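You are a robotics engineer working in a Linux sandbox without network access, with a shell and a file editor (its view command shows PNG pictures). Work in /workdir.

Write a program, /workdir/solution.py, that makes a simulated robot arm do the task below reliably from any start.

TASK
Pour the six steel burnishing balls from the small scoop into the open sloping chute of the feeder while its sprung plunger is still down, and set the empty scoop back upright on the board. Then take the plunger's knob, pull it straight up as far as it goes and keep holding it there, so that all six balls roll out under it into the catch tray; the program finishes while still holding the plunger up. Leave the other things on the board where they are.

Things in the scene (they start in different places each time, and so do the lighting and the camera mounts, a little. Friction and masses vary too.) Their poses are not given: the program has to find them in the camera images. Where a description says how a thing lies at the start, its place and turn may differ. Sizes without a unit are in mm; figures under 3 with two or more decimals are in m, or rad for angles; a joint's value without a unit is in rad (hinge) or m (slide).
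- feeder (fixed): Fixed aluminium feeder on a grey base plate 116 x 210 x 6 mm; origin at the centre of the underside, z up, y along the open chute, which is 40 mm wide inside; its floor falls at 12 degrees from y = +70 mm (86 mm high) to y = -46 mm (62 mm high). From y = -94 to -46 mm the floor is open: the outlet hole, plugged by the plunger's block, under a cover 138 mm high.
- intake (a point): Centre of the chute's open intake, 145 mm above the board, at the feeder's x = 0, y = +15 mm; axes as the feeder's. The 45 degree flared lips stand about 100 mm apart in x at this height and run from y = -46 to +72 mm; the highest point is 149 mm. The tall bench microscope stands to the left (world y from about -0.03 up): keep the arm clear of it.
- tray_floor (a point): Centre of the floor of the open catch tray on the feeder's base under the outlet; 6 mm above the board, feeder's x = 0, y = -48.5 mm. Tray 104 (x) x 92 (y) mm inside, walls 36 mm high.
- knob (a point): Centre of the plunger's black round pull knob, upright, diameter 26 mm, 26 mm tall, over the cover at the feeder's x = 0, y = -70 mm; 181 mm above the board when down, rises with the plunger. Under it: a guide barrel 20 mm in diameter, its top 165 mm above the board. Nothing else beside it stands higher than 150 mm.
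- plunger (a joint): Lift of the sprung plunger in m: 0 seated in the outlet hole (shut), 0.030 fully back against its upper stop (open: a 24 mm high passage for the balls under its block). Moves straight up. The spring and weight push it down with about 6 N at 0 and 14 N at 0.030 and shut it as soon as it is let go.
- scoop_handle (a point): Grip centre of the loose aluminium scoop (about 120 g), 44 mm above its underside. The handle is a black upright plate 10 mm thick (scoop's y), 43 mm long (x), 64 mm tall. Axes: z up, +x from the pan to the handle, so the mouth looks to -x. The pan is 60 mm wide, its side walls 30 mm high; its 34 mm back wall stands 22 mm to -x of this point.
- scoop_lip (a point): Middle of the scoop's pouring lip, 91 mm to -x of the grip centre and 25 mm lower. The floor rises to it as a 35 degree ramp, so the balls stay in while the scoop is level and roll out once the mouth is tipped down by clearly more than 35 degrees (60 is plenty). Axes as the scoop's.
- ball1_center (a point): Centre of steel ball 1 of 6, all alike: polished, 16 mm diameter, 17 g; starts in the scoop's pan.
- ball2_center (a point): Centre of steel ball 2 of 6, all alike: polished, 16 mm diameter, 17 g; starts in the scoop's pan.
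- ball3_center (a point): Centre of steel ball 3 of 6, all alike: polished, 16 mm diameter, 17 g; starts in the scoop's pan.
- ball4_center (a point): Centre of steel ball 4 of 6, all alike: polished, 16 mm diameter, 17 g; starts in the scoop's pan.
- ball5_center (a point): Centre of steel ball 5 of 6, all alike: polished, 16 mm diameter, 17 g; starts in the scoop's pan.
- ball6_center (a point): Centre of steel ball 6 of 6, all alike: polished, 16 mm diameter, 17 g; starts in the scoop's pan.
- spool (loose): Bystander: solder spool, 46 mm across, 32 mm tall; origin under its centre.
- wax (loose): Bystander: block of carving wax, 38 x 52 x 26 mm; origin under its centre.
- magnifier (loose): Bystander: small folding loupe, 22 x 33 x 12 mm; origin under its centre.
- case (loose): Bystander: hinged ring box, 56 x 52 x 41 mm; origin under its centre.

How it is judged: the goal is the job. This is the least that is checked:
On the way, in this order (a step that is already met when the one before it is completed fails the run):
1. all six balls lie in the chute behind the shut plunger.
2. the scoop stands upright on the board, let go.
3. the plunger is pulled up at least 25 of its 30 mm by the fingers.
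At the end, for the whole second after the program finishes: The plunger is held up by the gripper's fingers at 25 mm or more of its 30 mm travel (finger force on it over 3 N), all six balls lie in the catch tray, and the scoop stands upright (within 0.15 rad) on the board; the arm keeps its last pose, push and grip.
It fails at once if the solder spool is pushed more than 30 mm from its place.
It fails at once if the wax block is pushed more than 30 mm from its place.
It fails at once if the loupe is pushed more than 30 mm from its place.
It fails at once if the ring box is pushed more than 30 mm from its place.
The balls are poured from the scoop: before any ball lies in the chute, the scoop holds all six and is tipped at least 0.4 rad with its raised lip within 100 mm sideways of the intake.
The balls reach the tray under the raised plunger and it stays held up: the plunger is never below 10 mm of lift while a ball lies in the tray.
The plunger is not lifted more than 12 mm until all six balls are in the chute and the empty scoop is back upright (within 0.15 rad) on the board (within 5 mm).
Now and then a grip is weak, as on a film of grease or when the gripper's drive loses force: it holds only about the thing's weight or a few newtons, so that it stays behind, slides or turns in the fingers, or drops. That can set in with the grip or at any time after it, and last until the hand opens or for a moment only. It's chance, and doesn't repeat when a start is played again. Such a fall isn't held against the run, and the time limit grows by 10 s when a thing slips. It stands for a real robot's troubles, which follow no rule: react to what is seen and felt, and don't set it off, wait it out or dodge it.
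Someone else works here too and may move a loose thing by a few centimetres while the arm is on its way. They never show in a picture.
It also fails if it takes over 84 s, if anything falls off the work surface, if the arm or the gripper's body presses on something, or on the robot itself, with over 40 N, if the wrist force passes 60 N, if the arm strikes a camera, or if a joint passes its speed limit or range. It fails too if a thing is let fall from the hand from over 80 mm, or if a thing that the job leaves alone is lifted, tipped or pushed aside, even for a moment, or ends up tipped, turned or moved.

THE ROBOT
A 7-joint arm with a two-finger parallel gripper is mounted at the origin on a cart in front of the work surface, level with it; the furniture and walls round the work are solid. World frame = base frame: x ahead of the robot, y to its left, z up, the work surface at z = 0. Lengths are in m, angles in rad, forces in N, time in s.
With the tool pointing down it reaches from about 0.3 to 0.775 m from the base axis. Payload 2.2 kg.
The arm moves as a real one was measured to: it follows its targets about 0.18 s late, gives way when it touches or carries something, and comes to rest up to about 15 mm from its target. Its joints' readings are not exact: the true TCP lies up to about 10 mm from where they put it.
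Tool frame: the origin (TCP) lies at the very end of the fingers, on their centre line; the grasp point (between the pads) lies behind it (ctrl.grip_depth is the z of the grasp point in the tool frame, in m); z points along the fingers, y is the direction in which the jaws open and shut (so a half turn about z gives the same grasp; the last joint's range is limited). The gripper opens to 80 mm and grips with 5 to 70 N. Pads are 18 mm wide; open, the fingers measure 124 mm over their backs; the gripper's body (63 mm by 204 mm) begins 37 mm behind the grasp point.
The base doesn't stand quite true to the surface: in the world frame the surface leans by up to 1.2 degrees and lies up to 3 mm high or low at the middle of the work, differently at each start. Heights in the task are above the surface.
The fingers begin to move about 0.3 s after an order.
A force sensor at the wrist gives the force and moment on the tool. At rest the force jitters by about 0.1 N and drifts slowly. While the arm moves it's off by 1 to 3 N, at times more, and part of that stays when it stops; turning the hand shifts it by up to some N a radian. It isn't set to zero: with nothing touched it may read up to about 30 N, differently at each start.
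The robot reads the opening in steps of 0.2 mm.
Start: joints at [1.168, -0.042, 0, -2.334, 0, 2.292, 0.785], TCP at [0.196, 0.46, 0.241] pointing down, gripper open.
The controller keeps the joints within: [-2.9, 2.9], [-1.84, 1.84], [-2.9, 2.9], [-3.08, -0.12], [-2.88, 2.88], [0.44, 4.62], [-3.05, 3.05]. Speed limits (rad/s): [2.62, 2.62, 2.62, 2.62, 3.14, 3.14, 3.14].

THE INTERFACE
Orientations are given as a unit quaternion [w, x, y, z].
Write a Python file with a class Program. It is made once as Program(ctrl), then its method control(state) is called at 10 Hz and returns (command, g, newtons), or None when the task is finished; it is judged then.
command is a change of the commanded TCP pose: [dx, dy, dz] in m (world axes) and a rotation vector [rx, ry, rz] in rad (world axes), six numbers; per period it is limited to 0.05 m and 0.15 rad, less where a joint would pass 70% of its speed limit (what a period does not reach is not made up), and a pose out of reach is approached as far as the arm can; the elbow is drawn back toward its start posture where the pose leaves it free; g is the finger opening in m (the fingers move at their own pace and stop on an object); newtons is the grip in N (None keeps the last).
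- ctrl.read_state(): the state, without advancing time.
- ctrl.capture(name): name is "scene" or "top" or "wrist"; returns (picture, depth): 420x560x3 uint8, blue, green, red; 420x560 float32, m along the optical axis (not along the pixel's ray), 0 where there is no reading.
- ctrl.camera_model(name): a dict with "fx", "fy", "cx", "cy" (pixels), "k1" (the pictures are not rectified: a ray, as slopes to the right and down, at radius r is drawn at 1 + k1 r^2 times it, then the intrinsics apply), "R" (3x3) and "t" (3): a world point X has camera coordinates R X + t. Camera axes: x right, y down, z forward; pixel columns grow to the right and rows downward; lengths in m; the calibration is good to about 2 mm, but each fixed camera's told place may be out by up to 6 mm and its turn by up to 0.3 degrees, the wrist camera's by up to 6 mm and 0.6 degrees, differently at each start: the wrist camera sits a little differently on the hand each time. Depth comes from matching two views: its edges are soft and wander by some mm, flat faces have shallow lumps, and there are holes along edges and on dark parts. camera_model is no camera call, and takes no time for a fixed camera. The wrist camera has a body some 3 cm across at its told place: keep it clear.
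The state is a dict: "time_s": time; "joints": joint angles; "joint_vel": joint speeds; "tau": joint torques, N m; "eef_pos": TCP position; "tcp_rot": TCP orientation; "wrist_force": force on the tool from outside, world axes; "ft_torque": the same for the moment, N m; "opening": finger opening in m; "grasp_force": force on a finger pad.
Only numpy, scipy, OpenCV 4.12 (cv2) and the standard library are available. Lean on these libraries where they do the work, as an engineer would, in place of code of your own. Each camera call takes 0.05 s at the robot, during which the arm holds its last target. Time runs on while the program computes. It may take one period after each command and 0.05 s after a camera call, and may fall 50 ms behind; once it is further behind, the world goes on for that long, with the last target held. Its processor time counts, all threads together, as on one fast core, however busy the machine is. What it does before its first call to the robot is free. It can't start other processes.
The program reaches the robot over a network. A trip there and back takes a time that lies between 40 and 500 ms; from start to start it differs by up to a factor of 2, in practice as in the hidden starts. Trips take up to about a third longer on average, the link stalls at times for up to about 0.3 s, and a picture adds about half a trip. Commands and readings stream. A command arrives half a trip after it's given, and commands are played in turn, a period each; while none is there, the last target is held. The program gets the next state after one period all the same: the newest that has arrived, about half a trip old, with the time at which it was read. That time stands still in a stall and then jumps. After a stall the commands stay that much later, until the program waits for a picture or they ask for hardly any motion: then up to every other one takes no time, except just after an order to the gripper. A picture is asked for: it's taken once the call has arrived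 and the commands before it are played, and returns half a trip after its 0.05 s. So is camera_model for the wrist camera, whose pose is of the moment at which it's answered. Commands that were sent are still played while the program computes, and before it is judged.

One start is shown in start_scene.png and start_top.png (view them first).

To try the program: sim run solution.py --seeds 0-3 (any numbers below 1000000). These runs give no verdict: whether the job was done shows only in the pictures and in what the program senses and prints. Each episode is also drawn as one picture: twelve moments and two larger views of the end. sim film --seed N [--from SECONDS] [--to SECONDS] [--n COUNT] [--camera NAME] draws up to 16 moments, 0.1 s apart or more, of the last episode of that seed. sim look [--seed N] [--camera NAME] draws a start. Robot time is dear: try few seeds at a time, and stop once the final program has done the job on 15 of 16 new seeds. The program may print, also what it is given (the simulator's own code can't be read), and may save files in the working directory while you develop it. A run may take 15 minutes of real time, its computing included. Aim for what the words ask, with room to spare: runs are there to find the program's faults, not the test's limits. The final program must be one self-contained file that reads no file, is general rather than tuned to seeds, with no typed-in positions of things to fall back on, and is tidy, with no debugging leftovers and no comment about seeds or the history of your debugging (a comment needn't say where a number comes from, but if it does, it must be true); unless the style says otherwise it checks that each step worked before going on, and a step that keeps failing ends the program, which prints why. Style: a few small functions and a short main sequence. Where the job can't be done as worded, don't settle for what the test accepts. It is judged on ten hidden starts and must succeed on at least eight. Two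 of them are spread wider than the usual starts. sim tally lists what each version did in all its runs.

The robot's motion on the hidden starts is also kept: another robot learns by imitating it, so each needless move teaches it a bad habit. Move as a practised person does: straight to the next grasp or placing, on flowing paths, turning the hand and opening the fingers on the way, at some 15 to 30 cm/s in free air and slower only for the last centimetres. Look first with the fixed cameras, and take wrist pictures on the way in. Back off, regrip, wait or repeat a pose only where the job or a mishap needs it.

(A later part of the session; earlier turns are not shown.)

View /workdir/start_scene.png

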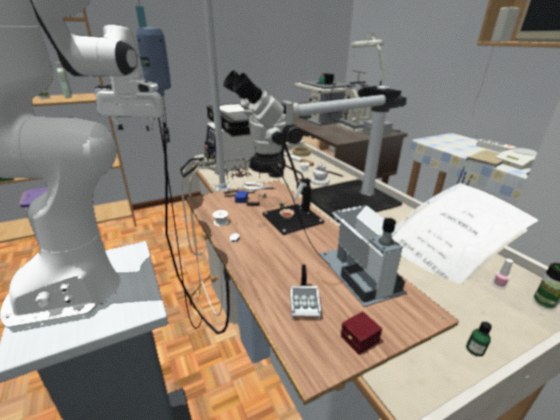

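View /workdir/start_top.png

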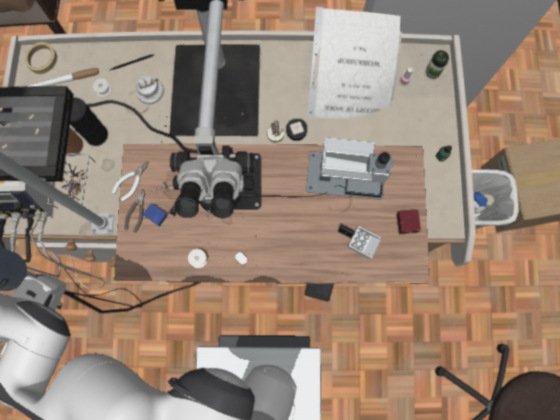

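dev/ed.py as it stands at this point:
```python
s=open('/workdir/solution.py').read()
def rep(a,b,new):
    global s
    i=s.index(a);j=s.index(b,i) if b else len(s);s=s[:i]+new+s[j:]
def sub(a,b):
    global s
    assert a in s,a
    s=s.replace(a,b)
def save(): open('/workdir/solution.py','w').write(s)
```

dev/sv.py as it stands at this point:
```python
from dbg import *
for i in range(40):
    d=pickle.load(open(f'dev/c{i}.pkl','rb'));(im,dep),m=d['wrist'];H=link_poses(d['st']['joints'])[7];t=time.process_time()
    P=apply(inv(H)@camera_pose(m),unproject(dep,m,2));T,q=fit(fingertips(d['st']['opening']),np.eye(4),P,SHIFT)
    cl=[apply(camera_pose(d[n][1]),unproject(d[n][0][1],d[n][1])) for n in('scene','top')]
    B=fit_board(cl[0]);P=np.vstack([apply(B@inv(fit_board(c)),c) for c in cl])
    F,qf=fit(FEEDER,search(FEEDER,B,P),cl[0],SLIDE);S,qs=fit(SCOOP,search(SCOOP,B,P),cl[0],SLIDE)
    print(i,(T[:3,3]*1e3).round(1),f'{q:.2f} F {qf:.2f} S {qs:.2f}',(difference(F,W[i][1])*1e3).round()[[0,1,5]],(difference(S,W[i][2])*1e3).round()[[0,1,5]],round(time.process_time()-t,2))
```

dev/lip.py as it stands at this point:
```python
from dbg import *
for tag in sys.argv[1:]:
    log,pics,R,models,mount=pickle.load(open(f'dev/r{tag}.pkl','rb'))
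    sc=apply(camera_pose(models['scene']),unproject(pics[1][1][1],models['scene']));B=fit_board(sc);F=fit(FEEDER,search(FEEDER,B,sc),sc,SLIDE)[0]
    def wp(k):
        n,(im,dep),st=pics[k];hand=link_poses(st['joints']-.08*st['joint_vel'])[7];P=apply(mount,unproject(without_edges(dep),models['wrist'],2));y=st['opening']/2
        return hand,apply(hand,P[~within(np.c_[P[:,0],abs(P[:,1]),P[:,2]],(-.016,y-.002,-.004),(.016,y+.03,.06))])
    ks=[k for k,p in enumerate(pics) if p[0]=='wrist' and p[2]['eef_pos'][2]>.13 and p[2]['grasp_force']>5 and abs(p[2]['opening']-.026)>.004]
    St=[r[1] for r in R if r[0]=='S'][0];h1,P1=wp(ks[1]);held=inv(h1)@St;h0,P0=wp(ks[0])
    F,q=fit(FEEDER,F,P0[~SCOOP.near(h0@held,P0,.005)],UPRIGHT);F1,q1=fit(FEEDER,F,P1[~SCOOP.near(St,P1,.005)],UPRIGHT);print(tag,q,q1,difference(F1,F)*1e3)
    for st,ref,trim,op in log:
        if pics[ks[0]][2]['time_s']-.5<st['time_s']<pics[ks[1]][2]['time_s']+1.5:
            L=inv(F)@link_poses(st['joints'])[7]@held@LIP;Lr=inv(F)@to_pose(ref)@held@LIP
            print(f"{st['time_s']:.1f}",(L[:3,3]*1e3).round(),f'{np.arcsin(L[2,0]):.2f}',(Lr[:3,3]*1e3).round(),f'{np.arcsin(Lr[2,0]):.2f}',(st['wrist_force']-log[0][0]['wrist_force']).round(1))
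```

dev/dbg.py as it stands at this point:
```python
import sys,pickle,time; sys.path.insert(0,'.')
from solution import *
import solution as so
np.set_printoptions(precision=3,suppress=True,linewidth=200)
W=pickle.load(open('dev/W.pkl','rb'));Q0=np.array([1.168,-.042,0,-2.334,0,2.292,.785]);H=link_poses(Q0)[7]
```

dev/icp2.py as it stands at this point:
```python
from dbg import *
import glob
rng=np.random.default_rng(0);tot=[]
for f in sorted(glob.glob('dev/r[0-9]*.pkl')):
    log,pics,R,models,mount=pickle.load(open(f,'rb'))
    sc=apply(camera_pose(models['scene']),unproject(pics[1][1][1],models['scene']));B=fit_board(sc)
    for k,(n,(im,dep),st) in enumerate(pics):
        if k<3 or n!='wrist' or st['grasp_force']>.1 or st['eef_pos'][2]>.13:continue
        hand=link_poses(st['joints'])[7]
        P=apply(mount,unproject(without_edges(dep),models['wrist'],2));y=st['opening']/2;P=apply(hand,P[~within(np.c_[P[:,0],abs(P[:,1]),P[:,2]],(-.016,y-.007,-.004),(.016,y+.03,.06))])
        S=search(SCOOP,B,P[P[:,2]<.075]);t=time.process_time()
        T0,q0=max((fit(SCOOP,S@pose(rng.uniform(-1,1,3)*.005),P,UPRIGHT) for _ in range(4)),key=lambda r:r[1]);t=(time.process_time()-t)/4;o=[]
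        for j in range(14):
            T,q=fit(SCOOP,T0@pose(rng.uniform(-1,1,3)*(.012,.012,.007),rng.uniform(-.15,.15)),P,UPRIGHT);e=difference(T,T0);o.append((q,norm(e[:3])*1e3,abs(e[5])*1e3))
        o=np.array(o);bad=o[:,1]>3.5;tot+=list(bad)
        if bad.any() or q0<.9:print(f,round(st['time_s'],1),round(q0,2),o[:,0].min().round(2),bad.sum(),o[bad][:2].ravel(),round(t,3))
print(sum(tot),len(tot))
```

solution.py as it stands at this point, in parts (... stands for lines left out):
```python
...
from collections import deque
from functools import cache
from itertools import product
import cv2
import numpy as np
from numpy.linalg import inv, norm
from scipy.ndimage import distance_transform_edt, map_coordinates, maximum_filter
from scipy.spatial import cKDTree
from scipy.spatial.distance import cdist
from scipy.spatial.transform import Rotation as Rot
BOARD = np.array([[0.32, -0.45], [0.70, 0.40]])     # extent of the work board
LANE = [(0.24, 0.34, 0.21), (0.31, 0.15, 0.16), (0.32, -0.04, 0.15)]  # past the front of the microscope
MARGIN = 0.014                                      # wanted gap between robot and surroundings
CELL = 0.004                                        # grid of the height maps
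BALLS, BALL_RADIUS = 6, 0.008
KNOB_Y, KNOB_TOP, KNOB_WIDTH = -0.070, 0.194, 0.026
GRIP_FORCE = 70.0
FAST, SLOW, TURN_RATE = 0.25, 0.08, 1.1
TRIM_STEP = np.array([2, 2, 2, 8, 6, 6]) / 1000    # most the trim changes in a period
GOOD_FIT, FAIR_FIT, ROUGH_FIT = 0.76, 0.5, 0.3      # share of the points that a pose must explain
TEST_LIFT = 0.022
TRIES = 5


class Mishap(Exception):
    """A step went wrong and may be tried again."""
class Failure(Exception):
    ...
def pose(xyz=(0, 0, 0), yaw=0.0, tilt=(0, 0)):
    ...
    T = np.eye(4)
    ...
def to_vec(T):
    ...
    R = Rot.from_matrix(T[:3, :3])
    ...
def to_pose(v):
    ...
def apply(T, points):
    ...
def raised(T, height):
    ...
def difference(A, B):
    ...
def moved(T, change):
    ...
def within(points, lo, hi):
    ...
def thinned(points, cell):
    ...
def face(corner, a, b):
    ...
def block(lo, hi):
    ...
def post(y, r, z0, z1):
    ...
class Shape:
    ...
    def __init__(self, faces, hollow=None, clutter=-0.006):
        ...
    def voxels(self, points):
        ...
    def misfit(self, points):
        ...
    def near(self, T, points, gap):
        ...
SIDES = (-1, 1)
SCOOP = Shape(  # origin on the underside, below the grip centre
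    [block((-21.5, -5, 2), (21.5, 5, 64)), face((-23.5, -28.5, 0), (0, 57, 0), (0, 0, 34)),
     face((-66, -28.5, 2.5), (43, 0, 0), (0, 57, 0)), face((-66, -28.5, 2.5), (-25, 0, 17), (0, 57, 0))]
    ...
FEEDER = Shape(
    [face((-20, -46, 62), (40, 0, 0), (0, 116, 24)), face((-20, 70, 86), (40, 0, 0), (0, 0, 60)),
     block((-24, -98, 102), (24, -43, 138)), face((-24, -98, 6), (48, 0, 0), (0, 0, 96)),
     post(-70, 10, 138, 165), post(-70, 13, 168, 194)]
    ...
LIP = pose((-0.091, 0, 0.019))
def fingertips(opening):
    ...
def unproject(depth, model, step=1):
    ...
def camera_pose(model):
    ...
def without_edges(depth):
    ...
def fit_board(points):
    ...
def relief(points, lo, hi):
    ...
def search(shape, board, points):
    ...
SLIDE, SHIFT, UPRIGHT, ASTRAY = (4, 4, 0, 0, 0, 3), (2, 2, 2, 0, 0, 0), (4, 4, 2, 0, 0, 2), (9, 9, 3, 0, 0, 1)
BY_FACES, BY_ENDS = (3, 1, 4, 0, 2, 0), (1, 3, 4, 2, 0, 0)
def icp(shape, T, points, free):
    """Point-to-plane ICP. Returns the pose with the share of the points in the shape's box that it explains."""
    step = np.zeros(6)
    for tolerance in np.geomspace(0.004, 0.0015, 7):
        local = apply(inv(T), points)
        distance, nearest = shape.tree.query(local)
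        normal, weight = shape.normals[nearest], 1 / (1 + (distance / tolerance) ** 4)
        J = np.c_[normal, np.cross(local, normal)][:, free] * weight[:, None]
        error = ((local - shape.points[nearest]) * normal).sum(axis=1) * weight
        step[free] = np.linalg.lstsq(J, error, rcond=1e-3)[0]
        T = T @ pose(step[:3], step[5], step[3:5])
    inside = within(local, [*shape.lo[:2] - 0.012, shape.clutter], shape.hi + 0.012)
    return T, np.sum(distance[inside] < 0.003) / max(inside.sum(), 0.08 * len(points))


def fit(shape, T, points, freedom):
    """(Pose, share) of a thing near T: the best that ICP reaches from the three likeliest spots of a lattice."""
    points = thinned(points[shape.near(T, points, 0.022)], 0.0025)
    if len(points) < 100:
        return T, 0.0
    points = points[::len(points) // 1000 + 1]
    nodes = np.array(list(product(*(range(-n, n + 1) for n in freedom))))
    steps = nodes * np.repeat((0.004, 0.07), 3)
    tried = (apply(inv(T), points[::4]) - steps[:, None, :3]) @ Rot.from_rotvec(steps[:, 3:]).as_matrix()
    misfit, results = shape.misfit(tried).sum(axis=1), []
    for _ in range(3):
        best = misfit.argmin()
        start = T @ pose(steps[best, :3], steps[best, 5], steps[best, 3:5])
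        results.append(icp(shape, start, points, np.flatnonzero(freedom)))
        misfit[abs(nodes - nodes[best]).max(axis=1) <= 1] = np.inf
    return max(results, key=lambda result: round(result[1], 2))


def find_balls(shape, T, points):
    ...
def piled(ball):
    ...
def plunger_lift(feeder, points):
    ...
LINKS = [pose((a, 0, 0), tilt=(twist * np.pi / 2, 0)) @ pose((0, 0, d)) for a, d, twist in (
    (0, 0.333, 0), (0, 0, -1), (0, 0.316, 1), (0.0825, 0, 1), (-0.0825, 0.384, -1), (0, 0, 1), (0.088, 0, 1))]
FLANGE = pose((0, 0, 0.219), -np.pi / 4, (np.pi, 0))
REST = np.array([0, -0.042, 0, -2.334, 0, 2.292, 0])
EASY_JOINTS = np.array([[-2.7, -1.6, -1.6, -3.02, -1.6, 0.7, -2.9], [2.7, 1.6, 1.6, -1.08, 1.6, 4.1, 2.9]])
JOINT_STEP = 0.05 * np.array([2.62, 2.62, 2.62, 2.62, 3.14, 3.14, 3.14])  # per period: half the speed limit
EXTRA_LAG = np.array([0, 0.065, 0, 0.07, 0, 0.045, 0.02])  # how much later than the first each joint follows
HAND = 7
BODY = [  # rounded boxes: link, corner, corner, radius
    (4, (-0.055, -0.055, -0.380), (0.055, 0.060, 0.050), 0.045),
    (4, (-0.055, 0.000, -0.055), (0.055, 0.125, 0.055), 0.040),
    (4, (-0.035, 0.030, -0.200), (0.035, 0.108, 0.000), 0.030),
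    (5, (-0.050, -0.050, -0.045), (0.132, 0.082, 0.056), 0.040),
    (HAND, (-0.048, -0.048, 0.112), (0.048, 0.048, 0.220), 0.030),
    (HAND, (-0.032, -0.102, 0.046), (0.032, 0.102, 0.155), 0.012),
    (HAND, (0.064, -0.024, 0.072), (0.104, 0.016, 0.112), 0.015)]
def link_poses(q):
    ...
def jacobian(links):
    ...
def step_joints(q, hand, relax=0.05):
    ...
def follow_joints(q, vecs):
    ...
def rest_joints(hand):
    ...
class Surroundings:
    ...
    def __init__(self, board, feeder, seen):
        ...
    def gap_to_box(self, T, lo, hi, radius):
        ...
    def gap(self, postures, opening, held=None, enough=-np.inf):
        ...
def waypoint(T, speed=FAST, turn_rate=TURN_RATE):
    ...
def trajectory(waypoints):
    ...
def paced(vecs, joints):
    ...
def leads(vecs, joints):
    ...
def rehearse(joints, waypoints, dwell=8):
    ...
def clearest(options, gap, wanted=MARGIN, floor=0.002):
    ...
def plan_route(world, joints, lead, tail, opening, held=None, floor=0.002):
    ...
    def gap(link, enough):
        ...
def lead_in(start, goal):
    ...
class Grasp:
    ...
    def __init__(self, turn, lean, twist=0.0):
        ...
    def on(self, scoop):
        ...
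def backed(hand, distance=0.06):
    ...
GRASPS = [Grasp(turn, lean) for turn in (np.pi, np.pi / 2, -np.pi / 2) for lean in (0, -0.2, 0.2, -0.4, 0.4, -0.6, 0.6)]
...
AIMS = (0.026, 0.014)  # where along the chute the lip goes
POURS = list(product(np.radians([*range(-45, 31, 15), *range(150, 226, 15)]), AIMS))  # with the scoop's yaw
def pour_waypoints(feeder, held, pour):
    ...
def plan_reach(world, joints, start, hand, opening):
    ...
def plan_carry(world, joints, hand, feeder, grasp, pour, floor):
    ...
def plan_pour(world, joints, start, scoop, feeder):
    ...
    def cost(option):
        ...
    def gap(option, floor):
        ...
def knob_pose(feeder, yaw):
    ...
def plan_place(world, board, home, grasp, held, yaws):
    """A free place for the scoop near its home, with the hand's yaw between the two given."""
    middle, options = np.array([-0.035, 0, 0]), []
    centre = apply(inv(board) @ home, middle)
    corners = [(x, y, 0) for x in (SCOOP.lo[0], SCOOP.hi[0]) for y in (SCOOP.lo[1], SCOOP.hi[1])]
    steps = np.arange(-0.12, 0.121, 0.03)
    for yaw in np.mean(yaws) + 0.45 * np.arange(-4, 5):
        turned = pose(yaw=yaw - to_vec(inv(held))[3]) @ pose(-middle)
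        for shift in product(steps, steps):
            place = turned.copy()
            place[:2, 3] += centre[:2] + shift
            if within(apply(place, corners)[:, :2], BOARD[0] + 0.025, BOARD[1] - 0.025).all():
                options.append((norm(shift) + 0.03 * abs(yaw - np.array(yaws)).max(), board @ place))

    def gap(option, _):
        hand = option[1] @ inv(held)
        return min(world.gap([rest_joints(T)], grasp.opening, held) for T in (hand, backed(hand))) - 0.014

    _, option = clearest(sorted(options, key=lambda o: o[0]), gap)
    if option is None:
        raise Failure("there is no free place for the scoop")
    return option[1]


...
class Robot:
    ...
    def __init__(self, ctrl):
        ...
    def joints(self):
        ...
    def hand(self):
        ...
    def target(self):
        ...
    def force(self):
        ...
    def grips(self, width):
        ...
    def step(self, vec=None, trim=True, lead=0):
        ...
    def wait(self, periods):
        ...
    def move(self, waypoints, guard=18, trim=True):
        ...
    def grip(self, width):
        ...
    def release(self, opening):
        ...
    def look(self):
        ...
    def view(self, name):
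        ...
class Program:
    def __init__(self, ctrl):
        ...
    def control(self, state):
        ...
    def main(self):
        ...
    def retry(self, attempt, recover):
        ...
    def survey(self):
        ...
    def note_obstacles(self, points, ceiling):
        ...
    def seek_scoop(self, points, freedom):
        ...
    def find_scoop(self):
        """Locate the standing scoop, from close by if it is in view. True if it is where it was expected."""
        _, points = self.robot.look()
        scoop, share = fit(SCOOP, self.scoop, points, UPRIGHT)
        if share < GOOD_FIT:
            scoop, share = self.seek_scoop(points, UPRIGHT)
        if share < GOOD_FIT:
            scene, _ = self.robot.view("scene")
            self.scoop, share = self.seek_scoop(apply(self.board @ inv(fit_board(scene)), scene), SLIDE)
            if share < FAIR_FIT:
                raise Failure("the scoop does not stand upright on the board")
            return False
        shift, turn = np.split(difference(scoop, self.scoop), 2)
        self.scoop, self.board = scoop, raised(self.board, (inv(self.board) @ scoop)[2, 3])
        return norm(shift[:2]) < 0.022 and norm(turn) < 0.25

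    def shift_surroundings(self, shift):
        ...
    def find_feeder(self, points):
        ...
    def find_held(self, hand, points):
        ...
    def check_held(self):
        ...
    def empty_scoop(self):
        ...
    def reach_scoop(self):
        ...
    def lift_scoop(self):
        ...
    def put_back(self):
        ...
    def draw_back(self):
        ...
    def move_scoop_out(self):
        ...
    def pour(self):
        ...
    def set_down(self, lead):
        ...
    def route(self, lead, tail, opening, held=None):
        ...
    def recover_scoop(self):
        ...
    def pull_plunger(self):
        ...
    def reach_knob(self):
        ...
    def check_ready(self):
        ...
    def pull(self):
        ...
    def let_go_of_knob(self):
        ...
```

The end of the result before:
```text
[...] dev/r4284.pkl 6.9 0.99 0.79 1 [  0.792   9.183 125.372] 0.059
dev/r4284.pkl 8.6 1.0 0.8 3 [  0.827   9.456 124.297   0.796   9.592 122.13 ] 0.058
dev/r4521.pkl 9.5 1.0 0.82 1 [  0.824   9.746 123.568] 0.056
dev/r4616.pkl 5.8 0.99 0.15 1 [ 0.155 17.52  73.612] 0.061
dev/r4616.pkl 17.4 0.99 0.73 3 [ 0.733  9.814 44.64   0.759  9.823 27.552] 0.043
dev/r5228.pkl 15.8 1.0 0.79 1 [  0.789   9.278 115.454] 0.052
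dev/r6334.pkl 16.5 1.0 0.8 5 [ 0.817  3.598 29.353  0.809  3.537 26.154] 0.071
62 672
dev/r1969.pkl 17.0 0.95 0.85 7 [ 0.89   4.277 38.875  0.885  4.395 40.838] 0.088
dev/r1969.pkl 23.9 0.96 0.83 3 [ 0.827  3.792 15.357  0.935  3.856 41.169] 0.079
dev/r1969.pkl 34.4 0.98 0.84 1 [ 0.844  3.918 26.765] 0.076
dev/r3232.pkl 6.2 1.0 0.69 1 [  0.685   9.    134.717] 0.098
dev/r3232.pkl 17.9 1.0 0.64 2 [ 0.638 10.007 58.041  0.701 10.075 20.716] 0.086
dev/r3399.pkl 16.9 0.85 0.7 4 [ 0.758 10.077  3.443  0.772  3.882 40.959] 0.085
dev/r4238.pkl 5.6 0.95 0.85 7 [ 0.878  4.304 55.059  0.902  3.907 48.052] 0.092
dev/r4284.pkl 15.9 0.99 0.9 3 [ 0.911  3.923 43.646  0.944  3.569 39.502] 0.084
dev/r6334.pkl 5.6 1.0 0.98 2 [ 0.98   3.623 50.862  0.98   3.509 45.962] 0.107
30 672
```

```bash
cd /workdir && export OMP_NUM_THREADS=1 OPENBLAS_NUM_THREADS=1 && cat > dev/e22.py <<'E'
from ed import *
sub('''        if share < GOOD_FIT:
            scoop, share = self.seek_scoop(points, UPRIGHT)
''','''        if share < SURE_FIT:
            scoop, share = max((scoop, share), self.seek_scoop(points, UPRIGHT), key=lambda result: result[1])
''')
sub("GOOD_FIT, FAIR_FIT, ROUGH_FIT = 0.76, 0.5, 0.3      # share of the points that a pose must explain","SURE_FIT, GOOD_FIT, FAIR_FIT, ROUGH_FIT = 0.9, 0.75, 0.5, 0.3  # share of the points that a pose explains")
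save()
E
(cd dev; python3 e22.py); python3 dev/sv.py | awk '{print}' | cut -c1-90; python3 dev/icp.py 2>&1 | grep held | head -0;  python3 dev/lip.py 4238 3232 145 | grep -v '^[0-9]*\.[0-9] '
```

```bash
cd /workdir && sed -n 1,32p solution.py; sed -n '/^class Robot/,$p' solution.py; awk 'length>120{print FILENAME": "FNR": "length}' solution.py; python3 -m pyflakes solution.py
```

```text
0 [-1.6  3.8  0.1] 0.76 F 0.76 S 0.88 [ -0.   0. -29.] [-1.  0. 11.] 0.65
1 [ 1.1 -0.6  2.1] 0.73 F 0.73 S 0.83 [ -1.   0. -40.] [-0.  0. -4.] 0.65
2 [-4.  -0.6 -1. ] 0.75 F 0.73 S 0.74 [-1. -0. 14.] [-0. -0. -4.] 0.66
3 [-2.5 -2.6  1.4] 0.72 F 0.68 S 0.82 [ -2.   1. -22.] [-2.  2.  9.] 0.64
4 [ 0.9 -2.3  3.2] 0.77 F 0.76 S 0.74 [ -1.   0. -31.] [0. 1. 7.] 0.45
5 [ 4.  -1.7 -3.9] 0.61 F 0.72 S 0.75 [ -1.  -1. -10.] [ 0. -1.  5.] 0.44
6 [ 0.9 -0.4 -5.6] 0.66 F 0.78 S 0.72 [ -1.  -0. -21.] [  0.   3. -12.] 0.43
7 [ 0.5  1.7 -0. ] 0.71 F 0.70 S 0.78 [ -3.   0. -12.] [ -1.  -1. -12.] 0.43
8 [-3.6  3.2 -3. ] 0.71 F 0.74 S 0.84 [ -1.  -0. -19.] [  1.  -0. -46.] 0.43
9 [-4.1 -1.4 -2.4] 0.73 F 0.70 S 0.78 [  0.   0. -32.] [  6.   1. 127.] 0.45
10 [ 0.7 -2.5  0.5] 0.72 F 0.74 S 0.77 [ -1.   0. -45.] [-1. -0. -4.] 0.46
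11 [-1.2  2.3  0.2] 0.75 F 0.73 S 0.68 [-0. -0. -5.] [ 3. -2. 15.] 0.45
12 [ 3.  -0.   2.3] 0.74 F 0.75 S 0.81 [ -1.  -0. -26.] [ 3. -1.  7.] 0.45
13 [ 0.7 -2.9  2.1] 0.74 F 0.75 S 0.62 [ -1.   0. -21.] [  -3.   -3. -137.] 0.45
14 [2.5 5.  2.9] 0.75 F 0.75 S 0.82 [ -1.  -0. -15.] [  1.   0. -12.] 0.46
15 [-1.7 -1.9  0.4] 0.75 F 0.73 S 0.82 [ -1.   0. -33.] [ 4. -1. -0.] 0.45
16 [3.8 1.  2.2] 0.73 F 0.76 S 0.68 [ -0.   0. -26.] [ 0. -2.  2.] 0.44
17 [-2.4 -1.1  3.2] 0.74 F 0.77 S 0.72 [ -1.   0. -41.] [ -0.   0. -12.] 0.44
18 [-1.9  0.9  2.5] 0.78 F 0.73 S 0.82 [ -1.   0. -26.] [  1.  -0. -26.] 0.46
19 [-1.4  2.8 -0.4] 0.74 F 0.71 S 0.70 [-5.  0. 24.] [ -1.   0. -15.] 0.42
20 [ 1.  -0.7  1.1] 0.73 F 0.74 S 0.73 [ -1.  -0. -13.] [-6. -1. 92.] 0.44
21 [ 2.7 -0.   0.1] 0.70 F 0.72 S 0.75 [-2. -0. -8.] [ 1. -0.  2.] 0.45
22 [-1.7 -0.9 -2.5] 0.72 F 0.68 S 0.73 [-3. -0.  6.] [-3.  5. 73.] 0.44
23 [ 0.  -0.5  4.3] 0.74 F 0.71 S 0.71 [ -3.   0. -18.] [  2.  -1. -23.] 0.44
24 [-3.7  0.7  1.8] 0.77 F 0.77 S 0.83 [  0.  -1. -27.] [ 1.  0. -0.] 0.56
25 [-2.6  3.1 -0.4] 0.73 F 0.69 S 0.75 [ -2.   0. -22.] [ 0.  1. 20.] 0.61
26 [ 5.1  4.1 -2.7] 0.61 F 0.75 S 0.80 [ -1.   0. -30.] [ 1. -0. 14.] 0.64
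27 [ 0.6 -3.4 -2.9] 0.66 F 0.74 S 0.67 [ -1.   0. -26.] [-1.  1. -6.] 0.68
28 [ 3.1  2.6 -2.9] 0.61 F 0.69 S 0.72 [ -1.  -0. -23.] [-1. -1. -9.] 0.63
29 [-2.3 -0.9  2.3] 0.76 F 0.74 S 0.78 [ -1.   0. -39.] [ 7. -1. -1.] 0.71
30 [-3.6 -0.8 -2.7] 0.73 F 0.70 S 0.71 [  1.  -0. -23.] [ 0.  5. 54.] 0.67
31 [ 3.6 -4.  -0.2] 0.70 F 0.68 S 0.83 [-3.  1.  7.] [ 1. -2. 18.] 0.68
32 [1.2 0.2 2. ] 0.74 F 0.71 S 0.83 [ -2.   0. -18.] [  3.  -2. -16.] 0.67
33 [ 5.9 -0.4 -2.5] 0.64 F 0.71 S 0.81 [ -1.   0. -13.] [-0.  0.  4.] 0.59
34 [-3.3 -1.8 -3.5] 0.67 F 0.73 S 0.64 [-1. -1. -5.] [ -0.   0. -13.] 0.47
35 [-2.9  2.6  0.2] 0.76 F 0.75 S 0.78 [  0.  -0. -19.] [  2.   0. -27.] 0.46
36 [-1.6  1.6 -4.6] 0.67 F 0.72 S 0.85 [ -1.  -1. -18.] [-0.  0. -4.] 0.44
37 [ 0.6 -2.6 -3.8] 0.66 F 0.67 S 0.74 [ -0.   0. -45.] [ -0.  -0. -18.] 0.45
38 [-1.7 -1.2  1.6] 0.76 F 0.74 S 0.82 [ -2.  -0. -12.] [ 1. -1.  3.] 0.45
39 [ 2.8 -2.9 -1.5] 0.66 F 0.75 S 0.85 [ -1.   0. -28.] [  2.  -0. -13.] 0.67
4238 0.9293544457978076 0.8394793926247288 [-0.695  0.886 -0.017 -0.084 -0.038 -7.803]
3232 0.9243697478991597 0.7788649706457925 [ -7.576  -3.726  -0.624   0.43   -0.299 -23.623]
145 0.9253886010362694 0.9487437185929648 [-1.519 -0.553  0.142 -0.006 -0.015 -3.058]
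```

```text
"""Pour the balls from the scoop into the feeder, set the scoop down, then pull and hold the plunger.

Poses are 4x4 matrices in the world frame. The hand's frame sits at the TCP, with z running up the
hand, y along the jaws and x toward the wrist camera. Motions are generators, one step per period.
"""
from collections import deque
from functools import cache
from itertools import product

import cv2
import numpy as np
from numpy.linalg import inv, norm
from scipy.ndimage import distance_transform_edt, map_coordinates, maximum_filter
from scipy.spatial import cKDTree
from scipy.spatial.distance import cdist
from scipy.spatial.transform import Rotation as Rot

BOARD = np.array([[0.32, -0.45], [0.70, 0.40]])     # extent of the work board
LANE = [(0.24, 0.34, 0.21), (0.31, 0.15, 0.16), (0.32, -0.04, 0.15)]  # past the front of the microscope
MARGIN = 0.014                                      # wanted gap between robot and surroundings
CELL = 0.004                                        # grid of the height maps
BALLS, BALL_RADIUS = 6, 0.008
KNOB_Y, KNOB_TOP, KNOB_WIDTH = -0.070, 0.194, 0.026
GRIP_FORCE = 70.0
FAST, SLOW, TURN_RATE = 0.25, 0.08, 1.1
TRIM_STEP = np.array([2, 2, 2, 8, 6, 6]) / 1000    # most the trim changes in a period
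SURE_FIT, GOOD_FIT, FAIR_FIT, ROUGH_FIT = 0.9, 0.75, 0.5, 0.3  # share of the points that a pose explains
TEST_LIFT = 0.022
TRIES = 5


class Mishap(Exception):
class Robot:
    """Follows trajectories, works the gripper and takes pictures."""

    def __init__(self, ctrl):
        self.ctrl, self.state = ctrl, ctrl.read_state()
        self.sent = self.hand()
        self.recent = deque([to_vec(self.sent)] * 2, maxlen=8)
        self.trim = np.zeros(6)
        self.opening, self.holding = self.state["opening"], None
        self.mount = inv(self.hand()) @ camera_pose(ctrl.camera_model("wrist"))
        self.models = {name: ctrl.camera_model(name) for name in ("scene", "top", "wrist")}
        points = apply(self.mount, unproject(ctrl.capture("wrist")[1], self.models["wrist"], 2))
        error, share = fit(fingertips(self.opening), np.eye(4), points, SHIFT)
        if share < FAIR_FIT:
            raise Failure("the wrist camera does not see the fingers")
        self.mount = inv(error) @ self.mount

    def joints(self):
        return np.array(self.state["joints"])

    def hand(self):
        return link_poses(self.joints())[HAND]

    def target(self):
        return to_pose(self.recent[-1])

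    def force(self):
        return np.array(self.state["wrist_force"])

    def grips(self, width):
        return self.state["grasp_force"] > 0.75 * GRIP_FORCE and abs(self.state["opening"] - width) < 0.004

    def step(self, vec=None, trim=True, lead=0):
        """One period. In slow motion the trim takes up how far the arm lies off its recent targets."""
        self.recent.append(self.recent[-1] if vec is None else vec)
        recent = np.array(self.recent)
        if trim and (norm(np.diff(recent[-5:], axis=0).reshape(-1, 2, 3), axis=2) < (0.013, 0.06)).all():
            errors = np.linspace(recent[:-1], recent[1:], 10).reshape(-1, 6) - to_vec(self.hand())
            error = errors[norm(errors * (1, 1, 1, 0.15, 0.15, 0.15), axis=1).argmin()]
            self.trim = np.clip(self.trim + np.clip(0.18 * error, -TRIM_STEP, TRIM_STEP), -20 * TRIM_STEP, 20 * TRIM_STEP)
        command = difference(to_pose(self.recent[-1] + self.trim + lead), self.sent)
        command /= max(1, norm(command[:3]) / 0.04, norm(command[3:]) / 0.14)
        self.sent = moved(self.sent, command)
        yield command, self.opening, GRIP_FORCE
        if self.holding and not self.grips(self.holding):
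            raise Mishap("the grip gave way")

    def wait(self, periods):
        for _ in range(periods):
            yield from self.step(trim=False)

    def move(self, waypoints, guard=18, trim=True):
        """Follow the waypoints; at a push of more than guard newtons, back off and give up."""
        before = self.force()
        vecs = paced(trajectory([waypoint(self.target()), *waypoints]), self.joints())
        for vec, lead in zip(vecs, leads(vecs, self.joints())):
            yield from self.step(vec, trim, lead)
            if norm(self.force() - before) > guard:
                self.recent.append(self.recent[0])
                yield from self.wait(5)
                raise Mishap("the hand ran into something")

    def grip(self, width):
        """Let the arm settle, close the fingers and check that they grip firmly at the expected width."""
        for _ in range(20):
            if norm(difference(self.target(), self.hand())[:3]) < 0.012:
                break
            yield from self.step()
        self.opening = 0.0
        for period in range(20):
            yield from self.step(trim=period < 4)
            if self.grips(width):
                self.holding = width
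                return
        raise Mishap(f"the fingers closed to {self.state['opening'] * 1000:.0f} mm with {self.state['grasp_force']:.0f} N")

    def release(self, opening):
        self.opening, self.holding = opening, None
        for _ in range(15):
            if self.state["opening"] > opening - 0.012:
                return
            yield from self.step(trim=False)
        raise Failure("the fingers do not open")

    def look(self):
        """The hand's pose and the points its camera sees, without the fingers."""
        depth = without_edges(self.ctrl.capture("wrist")[1])
        self.state = self.ctrl.read_state()
        hand = link_poses(self.joints() - 0.08 * np.array(self.state["joint_vel"]))[HAND]
        points = apply(self.mount, unproject(depth, self.models["wrist"], 2))
        y = self.state["opening"] / 2
        fingers = within(np.c_[points[:, 0], abs(points[:, 1]), points[:, 2]],
                         (-0.016, y - (0.007 if self.opening else 0.002), -0.004), (0.016, y + 0.03, 0.06))
        return hand, apply(hand, points[~fingers])

    def view(self, name):
        """A fixed camera's points: all of them, and those clear of smeared edges."""
        depth, model = self.ctrl.capture(name)[1], self.models[name]
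        return [apply(camera_pose(model), unproject(d, model, step)) for d, step in ((depth, 1), (without_edges(depth), 2))]


# ---------------------------------------------------------------- the job

class Program:
    def __init__(self, ctrl):
        self.ctrl, self.robot = ctrl, None
        self.moved_out = self.poured = self.drawn = False
        self.steps = self.main()

    def control(self, state):
        if self.robot:
            self.robot.state = state
        return next(self.steps, None)

    def main(self):
        try:
            self.robot = Robot(self.ctrl)
            self.survey()
            yield from self.retry(self.empty_scoop, self.recover_scoop)
            yield from self.retry(self.pull_plunger, self.let_go_of_knob)
            print("Done: the balls have left the chute and the plunger is held up.")
        except Failure as reason:
            print(f"Stopped: {reason}.")

    def retry(self, attempt, recover):
        for again in range(TRIES):
            try:
                if again:
                    yield from recover()
                return (yield from attempt())
            except Mishap as reason:
                print(f"At {self.robot.state['time_s']:.1f} s: {reason}.")
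                self.robot.holding = None
        raise Failure(f"{attempt.__name__.replace('_', ' ')} went wrong {TRIES} times")

    # -- finding things

    def survey(self):
        """Find the board, the feeder, the scoop and everything else with the fixed cameras."""
        (scene, scene_sharp), (top, top_sharp) = self.robot.view("scene"), self.robot.view("top")
        self.board = fit_board(scene)
        level = self.board @ inv(fit_board(top))
        both = np.vstack([scene, apply(level, top)])
        self.feeder, feeder_share = fit(FEEDER, search(FEEDER, self.board, both), scene, SLIDE)
        self.scoop, scoop_share = fit(SCOOP, search(SCOOP, self.board, both), scene, SLIDE)
        if min(feeder_share, scoop_share) < ROUGH_FIT:
            raise Failure("the feeder or the scoop is not to be seen")
        self.seen = np.empty((0, 3))
        sharp = np.vstack([scene_sharp, apply(level, top_sharp)])
        self.note_obstacles(sharp[~SCOOP.near(self.scoop, sharp, 0.02)], 0.6)

    def note_obstacles(self, points, ceiling):
        keep = within(apply(inv(self.board), points), (0.33, -0.6, 0.015), (0.85, 0.25, ceiling))
        self.seen = np.vstack([self.seen, points[keep & ~FEEDER.near(self.feeder, points, 0.025)]])
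        self.world = Surroundings(self.board, self.feeder, self.seen)

    def seek_scoop(self, points, freedom):
        """Search the whole board for the standing scoop."""
        low = points[(apply(inv(self.board), points)[:, 2] < 0.075) & ~FEEDER.near(self.feeder, points, 0.005)]
        return fit(SCOOP, search(SCOOP, self.board, low), points, freedom)

    def find_scoop(self):
        """Locate the standing scoop, from close by if it is in view. True if it is where it was expected."""
        _, points = self.robot.look()
        scoop, share = fit(SCOOP, self.scoop, points, UPRIGHT)
        if share < SURE_FIT:
            scoop, share = max((scoop, share), self.seek_scoop(points, UPRIGHT), key=lambda result: result[1])
        if share < GOOD_FIT:
            scene, _ = self.robot.view("scene")
            self.scoop, share = self.seek_scoop(apply(self.board @ inv(fit_board(scene)), scene), SLIDE)
            if share < FAIR_FIT:
                raise Failure("the scoop does not stand upright on the board")
            return False
        shift, turn = np.split(difference(scoop, self.scoop), 2)
        self.scoop, self.board = scoop, raised(self.board, (inv(self.board) @ scoop)[2, 3])
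        return norm(shift[:2]) < 0.022 and norm(turn) < 0.25

    def shift_surroundings(self, shift):
        """A small offset of the scoop is the cameras' and joints' error, which the neighbouring things share."""
        self.feeder, self.seen = pose(shift) @ self.feeder, self.seen + shift
        self.world = Surroundings(self.board, self.feeder, self.seen)

    def find_feeder(self, points):
        for freedom in (UPRIGHT, ASTRAY):
            feeder, share = fit(FEEDER, self.feeder, points, freedom)
            if share > GOOD_FIT:
                self.feeder = feeder
                return
        raise Mishap("the feeder is not seen clearly")

    def find_held(self, hand, points):
        """Measure the scoop's pose in the hand, also if it has swung round the pads."""
        pivot = pose((0, 0, 0.05))
        for swing in (0, 0.25, 0.5, 0.75, 1.0) if self.grasp.by_faces else (0,):
            guess = hand @ self.held @ pivot @ pose(tilt=(0, -swing)) @ inv(pivot)
            scoop, share = fit(SCOOP, guess, points, BY_FACES if self.grasp.by_faces else BY_ENDS)
            if share > GOOD_FIT:
                self.held = inv(hand) @ scoop
                return True
        return False

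    def check_held(self):
        """Make sure by eye that the scoop is in the hand. Returns the hand's pose and the points seen."""
        hand, points = self.robot.look()
        if not self.find_held(hand, points):
            raise Mishap("the scoop is not in the hand")
        return hand, points

    # -- the scoop

    def empty_scoop(self):
        while not self.poured:
            yield from self.reach_scoop()
            yield from self.retry(self.lift_scoop, self.put_back)
            if self.carry:
                yield from self.robot.move([*self.carry, pour_waypoints(self.feeder, self.held, self.way)[0]])
                yield from self.pour()
            else:
                yield from self.move_scoop_out()
        self.find_scoop()

    def reach_scoop(self):
        """Choose a grasp and a pour, and bring the open fingers round the handle."""
        robot = self.robot
        for _ in range(TRIES):
            self.grasp, self.way, route, self.carry = plan_pour(
                self.world, robot.joints(), robot.target(), self.scoop, self.feeder)
            robot.opening = self.grasp.opening
            yield from robot.move(route)
            expected = self.scoop
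            if self.find_scoop():
                self.shift_surroundings(difference(self.scoop, expected)[:3])
                hand = self.grasp.on(self.scoop)
                yield from robot.move([waypoint(backed(hand, 0.03), SLOW), waypoint(hand, SLOW)], guard=9)
                return
        raise Failure("the scoop does not stay in its place")

    def lift_scoop(self):
        """Grip, and make sure just off the board that the grip holds."""
        robot = self.robot
        self.held, down = inv(self.grasp.hand), robot.target()
        self.scoop = down @ self.held
        yield from robot.grip(self.grasp.width)
        gripped = inv(robot.hand()) @ self.scoop
        yield from robot.move([waypoint(raised(down, TEST_LIFT), SLOW)])
        self.check_held()
        slip = difference(down @ self.held, down @ gripped)
        if abs(slip[2]) > 0.007 or norm(slip[3:]) > 0.12:
            raise Mishap("the scoop has slipped in the fingers")

    def put_back(self):
        """Return the scoop to the board and bring the open fingers round its handle afresh."""
        robot = self.robot
        if self.find_held(*robot.look()):
            yield from robot.move([waypoint(self.scoop @ inv(self.held), SLOW)], trim=False)
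        yield from robot.release(self.grasp.opening)
        if self.find_scoop():
            yield from robot.move([waypoint(self.scoop @ self.grasp.hand, SLOW)], guard=9)
        else:
            yield from self.draw_back()
            yield from self.reach_scoop()

    def draw_back(self):
        if self.robot.target()[2, 3] < 0.08:
            yield from self.robot.move([waypoint(backed(self.robot.target(), 0.05), 0.15)])

    def move_scoop_out(self):
        """Carry a cramped scoop into the open, where it can be taken in a way that pours."""
        if self.moved_out:
            raise Failure("there is no way to take the scoop and pour")
        self.moved_out = True
        self.scoop = pose((-0.06, -0.06, 0)) @ self.scoop
        yield from self.set_down([])
        yield from self.draw_back()

    def pour(self):
        robot = self.robot
        hand, points = self.check_held()
        self.find_feeder(points[~SCOOP.near(hand @ self.held, points, 0.005)])
        _, brink, tipped, lifted = pour_waypoints(self.feeder, self.held, self.way)
        robot.holding = None  # over the intake it is safer to pour on with a weak grip than to carry the balls back
        yield from robot.move([brink, tipped])
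        for _ in range(TRIES):
            hand, points = self.check_held()
            if not find_balls(SCOOP, hand @ self.held, points):
                self.poured = True
                return (yield from self.set_down([lifted]))
            lip = raised(robot.target() @ self.held @ LIP, 0.003)
            yield from robot.move([waypoint(lip @ pose(tilt=(0, -0.05)) @ inv(self.held @ LIP), SLOW, 0.45)])
        raise Failure("balls stay in the scoop")

    def set_down(self, lead):
        """Look for a free place on the board, take the scoop there by way of lead, and let go."""
        robot = self.robot
        lead = [waypoint(robot.target()), *lead]
        _, points = robot.view("scene")
        self.note_obstacles(points[~SCOOP.near(robot.hand() @ self.held, points, 0.03)], 0.07)
        if robot.grips(self.grasp.width):
            robot.holding = self.grasp.width
        else:  # loose in the fingers, it will settle on the board
            self.held = inv(self.grasp.hand)
        yaws = lead[-1][3], to_vec(knob_pose(self.feeder, lead[-1][3]))[3]
        self.scoop = plan_place(self.world, self.board, self.scoop, self.grasp, self.held, yaws)
        hand = self.scoop @ inv(self.held)
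        tail = [waypoint(raised(hand, 0.025), 0.2), waypoint(raised(hand, -0.003), 0.06)]
        yield from robot.move(self.route(lead, tail, self.grasp.width, self.held))
        yield from robot.release(self.grasp.opening)

    def route(self, lead, tail, opening, held=None):
        _, link = plan_route(self.world, self.robot.joints(), lead, tail, opening, held, floor=-0.015)
        if link is None:
            raise Failure("there is no free way for the arm")
        return lead[1:] + link + tail

    def recover_scoop(self):
        """Put the scoop down if it is still in the hand, draw back and find it again."""
        robot = self.robot
        if robot.opening == 0 and self.find_held(*robot.look()):
            yield from self.set_down([waypoint(raised(robot.target(), 0.03))])
        yield from robot.release(self.grasp.opening)
        if not self.poured:
            yield from self.draw_back()
            self.find_scoop()

    # -- the plunger

    def pull_plunger(self):
        yield from self.reach_knob()
        yield from self.robot.grip(KNOB_WIDTH)
        yield from self.pull()
        for _ in range(TRIES):
            yield from self.robot.wait(6)
            _, points = self.robot.look()
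            self.find_feeder(points)
            if plunger_lift(self.feeder, points) < 0.027:
                raise Mishap("the plunger is not fully up")
            if not find_balls(FEEDER, self.feeder, points):
                return
        raise Failure("balls stay in the chute")

    def reach_knob(self):
        robot = self.robot
        hand = knob_pose(self.feeder, to_vec(robot.target())[3])
        if norm(difference(hand, robot.target())[:2]) > 0.02:
            lead = [waypoint(robot.target()), waypoint(backed(robot.target()), 0.15)]
            tail = [waypoint(backed(hand, 0.052), 0.2), waypoint(backed(hand, 0.036), 0.06)]
            route = self.route(lead, tail, robot.opening)
            robot.opening = max(robot.opening, KNOB_WIDTH + 0.026)
            yield from robot.move(route)
        self.check_ready()
        hand = knob_pose(self.feeder, to_vec(hand)[3])
        way = [hand] if robot.target()[2, 3] < hand[2, 3] + 0.027 else [backed(hand, 0.027), hand]
        yield from robot.move([waypoint(T, SLOW) for T in way], guard=9)

    def check_ready(self):
        """The plunger may only be drawn with all balls behind it."""
        _, points = self.robot.look()
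        self.find_feeder(points)
        if self.drawn:
            return
        balls = find_balls(FEEDER, self.feeder, points)
        if len(balls) + any(map(piled, balls)) < BALLS:  # a pile may hide one
            raise Mishap(f"only {len(balls)} balls are seen in the chute")

    def pull(self):
        """Draw the knob up until its stop is felt; the arm gives way, so the target leads the hand."""
        robot = self.robot
        before, bottom, vec = robot.force(), robot.hand()[2, 3], to_vec(robot.target())
        self.drawn = True
        for _ in range(30):
            rise, pull = robot.hand()[2, 3] - bottom, (before - robot.force())[2]
            if rise > 0.045:
                raise Mishap("the knob slides out of the fingers")
            if pull > (19 if rise > 0.024 else 30):
                return
            vec = vec + np.r_[self.feeder[:3, 2] * (0.005 if rise < 0.015 else 0.003), 0, 0, 0]
            yield from robot.step(vec, trim=False)
        raise Mishap("the plunger's stop is not felt")

    def let_go_of_knob(self):
        """Ease any pull before opening, so that the hand does not spring up; if the hand is empty, draw it back."""
        robot = self.robot
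        if robot.opening == 0:
            yield from robot.move([waypoint(robot.hand())], guard=np.inf, trim=False)
            yield from robot.release(KNOB_WIDTH + 0.026)
        else:
            above = backed(knob_pose(self.feeder, to_vec(robot.target())[3]), 0.036)
            yield from robot.move([waypoint(above, SLOW)])
solution.py: 422: 121
solution.py: 633: 122
solution.py: 668: 123
solution.py: 692: 124
```

```bash
cd /workdir && export OMP_NUM_THREADS=1 OPENBLAS_NUM_THREADS=1 && cat > dev/sh.py <<'E'
from dbg import *
import glob
for f in sorted(glob.glob('dev/r[0-9]*.pkl')):
    log,pics,R,models,mount=pickle.load(open(f,'rb'));o=[]
    sc=apply(camera_pose(models['scene']),unproject(pics[1][1][1],models['scene']));B=fit_board(sc);F=fit(FEEDER,search(FEEDER,B,sc),sc,SLIDE)[0]
    Ss=[r[1] for r in R if r[0]=='S'];Fs=[r[1] for r in R if r[0]=='F'];held=None
    for k,(n,(im,dep),st) in enumerate(pics):
        if k<3 or n!='wrist':continue
        hand=link_poses(st['joints']-.08*st['joint_vel'])[7];y=st['opening']/2
        P=apply(mount,unproject(without_edges(dep),models['wrist'],2));P=apply(hand,P[~within(np.c_[P[:,0],abs(P[:,1]),P[:,2]],(-.016,y-.002,-.004),(.016,y+.03,.06))])
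        if st['grasp_force']>5 and abs(st['opening']-.026)>.004:
            gs=[g for g in GRASPS if abs(g.width-st['opening'])<.004 and not g.twist]
            g=max(gs,key=lambda g:icp(SCOOP,hand@inv(g.hand),thinned(P[SCOOP.near(hand@inv(g.hand),P,.02)],.005),[0,1,2])[1] if SCOOP.near(hand@inv(g.hand),P,.02).sum()>50 else 0)
            o.append(f"h{fit(SCOOP,hand@inv(g.hand),P,BY_FACES if g.by_faces else BY_ENDS)[1]:.2f}")
        elif st['eef_pos'][2]>.15 and Fs:o.append(f"F{fit(FEEDER,Fs[0],P,UPRIGHT)[1]:.2f}")
    print(f,*o)
E
python3 dev/sh.py
```

```text
dev/r10655.pkl h1.00 h0.98 h0.83 h1.00 h1.00 h0.96 F0.89 F0.96
dev/r145.pkl h1.00 h0.93 h0.85 F0.91 F0.96
dev/r1899.pkl h0.66 h1.00 h0.99 h1.00 F0.90 F0.96
dev/r1902.pkl h1.00 h0.99 h1.00 F0.89 F0.94
dev/r1969.pkl h0.92 h0.94 h0.35 h0.38 h1.00 h1.00 h0.88 F0.91 F0.96
dev/r2263.pkl h0.99 h1.00 h0.99 F0.54 F0.89 F0.89 F0.94
dev/r2688.pkl h0.82 h1.00 h1.00 h1.00 F0.91 F0.95
dev/r312.pkl h0.96 h0.99 h1.00 h1.00 F0.89 F0.90 F0.94
dev/r3232.pkl h1.00 h1.00 h0.99 F0.91 F0.95
dev/r3399.pkl h1.00 h1.00 h0.99 h1.00 h0.99 h1.00 F0.91 F0.94
dev/r4238.pkl h0.99 h0.97 h0.32 F0.90 F0.95
dev/r4284.pkl h0.35 h0.92 h0.83 F0.63 F0.90 F0.90 F0.95
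dev/r4521.pkl h1.00 h1.00 h0.99 h0.90 F0.89 F0.96
dev/r4616.pkl h0.95 h0.94 h0.85 F0.89 F0.95
dev/r5228.pkl h0.99 h1.00 h0.87 F0.90 F0.96
dev/r6334.pkl h0.93 h0.92 h0.80 F0.88 F0.89
dev/r9465.pkl h0.96 h0.96 h1.00 F0.91 F0.96
```

```bash
cd /workdir && export OMP_NUM_THREADS=1 OPENBLAS_NUM_THREADS=1 && cat > dev/e23.py <<'E'
from ed import *
sub("Point-to-plane ICP. Returns the pose with the share of the points in the shape's box that it explains.","Point-to-plane ICP along the free axes. Returns the pose and how many points lie on the shape.")
sub('''    inside = within(local, [*shape.lo[:2] - 0.012, shape.clutter], shape.hi + 0.012)
    return T, np.sum(distance[inside] < 0.003) / max(inside.sum(), 0.08 * len(points))
''','''    return T, np.sum(distance < 0.002)
''')
sub('''    """(Pose, share) of a thing near T: the best that ICP reaches from the three likeliest spots of a lattice."""''',
'''    """The pose of a thing near T, and the share of the points in its box that this explains.

    ICP starts from the three likeliest spots of a lattice, as it easily takes one face of a plate for the other.
    """''')
sub('''    return max(results, key=lambda result: round(result[1], 2))
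''','''    T, _ = max(results, key=itemgetter(1))
    local = apply(inv(T), points)
    inside = local[within(local, [*shape.lo[:2] - 0.006, shape.clutter], shape.hi + 0.006)]
    return T, np.sum(shape.tree.query(inside)[0] < 0.003) / max(len(inside), 0.08 * len(points))
''')
sub("key=lambda result: result[1]","key=itemgetter(1)")
sub("key=lambda o: o[0]","key=itemgetter(0)")
sub("from itertools import product\n","from itertools import product\nfrom operator import itemgetter\n")
sub("= 0.9, 0.75, 0.5, 0.3","= 0.9, 0.75, 0.55, 0.3")
sub("        for freedom in (UPRIGHT, ASTRAY):","        for freedom, wanted in ((UPRIGHT, GOOD_FIT), (ASTRAY, FAIR_FIT)):")
sub("            if share > GOOD_FIT:\n                self.feeder","            if share > wanted:\n                self.feeder")
sub('''            self.trim = np.clip(self.trim + np.clip(0.18 * error, -TRIM_STEP, TRIM_STEP), -20 * TRIM_STEP, 20 * TRIM_STEP)
''','''            self.trim += np.clip(0.18 * error, -TRIM_STEP, TRIM_STEP)
            self.trim = np.clip(self.trim, -20 * TRIM_STEP, 20 * TRIM_STEP)
''')
sub('''        raise Mishap(f"the fingers closed to {self.state['opening'] * 1000:.0f} mm with {self.state['grasp_force']:.0f} N")
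''','''        opening, force = self.state["opening"], self.state["grasp_force"]
        raise Mishap(f"the fingers closed to {opening * 1000:.0f} mm with {force:.0f} N")
''')
sub('''        return [apply(camera_pose(model), unproject(d, model, step)) for d, step in ((depth, 1), (without_edges(depth), 2))]
''','''        camera = camera_pose(model)
        return apply(camera, unproject(depth, model)), apply(camera, unproject(without_edges(depth), model, 2))
''')
save()
E
(cd dev; python3 e23.py); sed -n 420,424p solution.py;awk 'length>120{print FNR": "$0}' solution.py; python3 dev/icp2.py; sed -i 's/^            g=max(gs,/            if st["eef_pos"][2]<.12:g=max(gs,/' dev/sh.py; python3 dev/sh.py; python3 dev/sv.py | awk '{for(i=1;i<=NF;i++){if($i=="F")printf "%s/%s/%s ", $(i-1),$(i+1),$(i+3)}}'
```

```text

def rehearse(joints, waypoints, dwell=8):
    """The joints in each period of a move and of a short stay at its end."""
    vecs = paced(trajectory(waypoints), joints)
    return list(follow_joints(joints, [*vecs, *[vecs[-1]] * dwell]))
428:     """(Gap, option) of the first option with the wanted gap, or else of the widest; no option if all are below floor."""
dev/r10655.pkl 27.6 1.0 0.86 10 [ 0.862  3.731 37.092  0.877  3.728 37.895] 0.083
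dev/r1969.pkl 17.0 0.94 0.83 5 [ 0.869  4.277 38.875  0.829  3.888 35.43 ] 0.074
dev/r1969.pkl 19.6 0.91 0.76 6 [ 0.781  4.531 62.833  0.792  3.892 51.403] 0.058
dev/r1969.pkl 23.9 0.92 0.79 6 [ 0.917  4.358 68.369  0.807  3.833 32.881] 0.093
dev/r1969.pkl 34.4 0.98 0.82 4 [ 0.844  3.908 26.791  0.844  3.918 26.765] 0.082
dev/r3232.pkl 6.2 1.0 0.89 1 [0.892 4.93  2.805] 0.093
dev/r3232.pkl 17.9 1.0 0.71 2 [ 0.705  9.96  56.021  0.773 10.075 20.716] 0.063
dev/r3399.pkl 16.9 0.84 0.72 1 [ 0.74   5.533 22.465] 0.06
dev/r4238.pkl 5.6 0.93 0.77 1 [ 0.907  3.607 55.931] 0.071
36 672
dev/r10655.pkl h1.00 h0.95 h0.83 h0.97 h0.98 h0.96 F0.89 F0.96
dev/r145.pkl h1.00 h0.90 h0.99 F0.91 F0.97
dev/r1899.pkl h1.00 h1.00 h0.99 h1.00 F0.90 F0.97
dev/r1902.pkl h1.00 h0.99 h1.00 F0.89 F0.94
dev/r1969.pkl h0.91 h0.91 h1.00 h0.98 h0.96 h0.98 h0.99 F0.91 F0.96
dev/r2263.pkl h0.99 h1.00 h1.00 F0.56 F0.89 F0.88 F0.95
dev/r2688.pkl h0.99 h1.00 h1.00 h1.00 F0.91 F0.96
dev/r312.pkl h0.92 h0.99 h1.00 h1.00 F0.89 F0.90 F0.94
dev/r3232.pkl h1.00 h1.00 h0.99 F0.91 F0.95
dev/r3399.pkl h1.00 h0.77 h0.88 h1.00 h0.99 h1.00 F0.91 F0.93
dev/r4238.pkl h0.99 h0.93 h1.00 F0.90 F0.96
dev/r4284.pkl h1.00 h0.88 h0.95 F0.66 F0.90 F0.90 F0.95
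dev/r4521.pkl h1.00 h1.00 h1.00 h0.99 F0.89 F0.96
dev/r4616.pkl h0.93 h0.93 h0.97 F0.89 F0.96
dev/r5228.pkl h0.99 h1.00 h1.00 F0.90 F0.97
dev/r6334.pkl h0.88 h0.89 h0.99 F0.87 F0.88
dev/r9465.pkl h0.93 h0.93 h0.99 F0.91 F0.96
0.83/0.75/0.88 0.81/0.73/0.83 0.81/0.72/0.76 0.80/0.68/0.82 0.82/0.76/0.74 0.74/0.72/0.75 0.80/0.78/0.72 0.79/0.70/0.79 0.79/0.74/0.86 0.80/0.72/0.78 0.79/0.74/0.77 0.81/0.73/0.68 0.80/0.76/0.83 0.80/0.75/0.47 0.80/0.76/0.83 0.81/0.74/0.81 0.82/0.76/0.68 0.80/0.77/0.73 0.84/0.73/0.83 0.81/0.72/0.71 0.81/0.74/0.75 0.79/0.72/0.74 0.80/0.69/0.68 0.81/0.72/0.75 0.81/0.78/0.84 0.79/0.69/0.77 0.74/0.75/0.83 0.78/0.74/0.68 0.75/0.69/0.72 0.82/0.73/0.81 0.81/0.70/0.68 0.81/0.67/0.83 0.80/0.70/0.83 0.77/0.71/0.81 0.77/0.72/0.65 0.82/0.76/0.78 0.78/0.72/0.86 0.79/0.68/0.75 0.81/0.74/0.83 0.77/0.75/0.86
```

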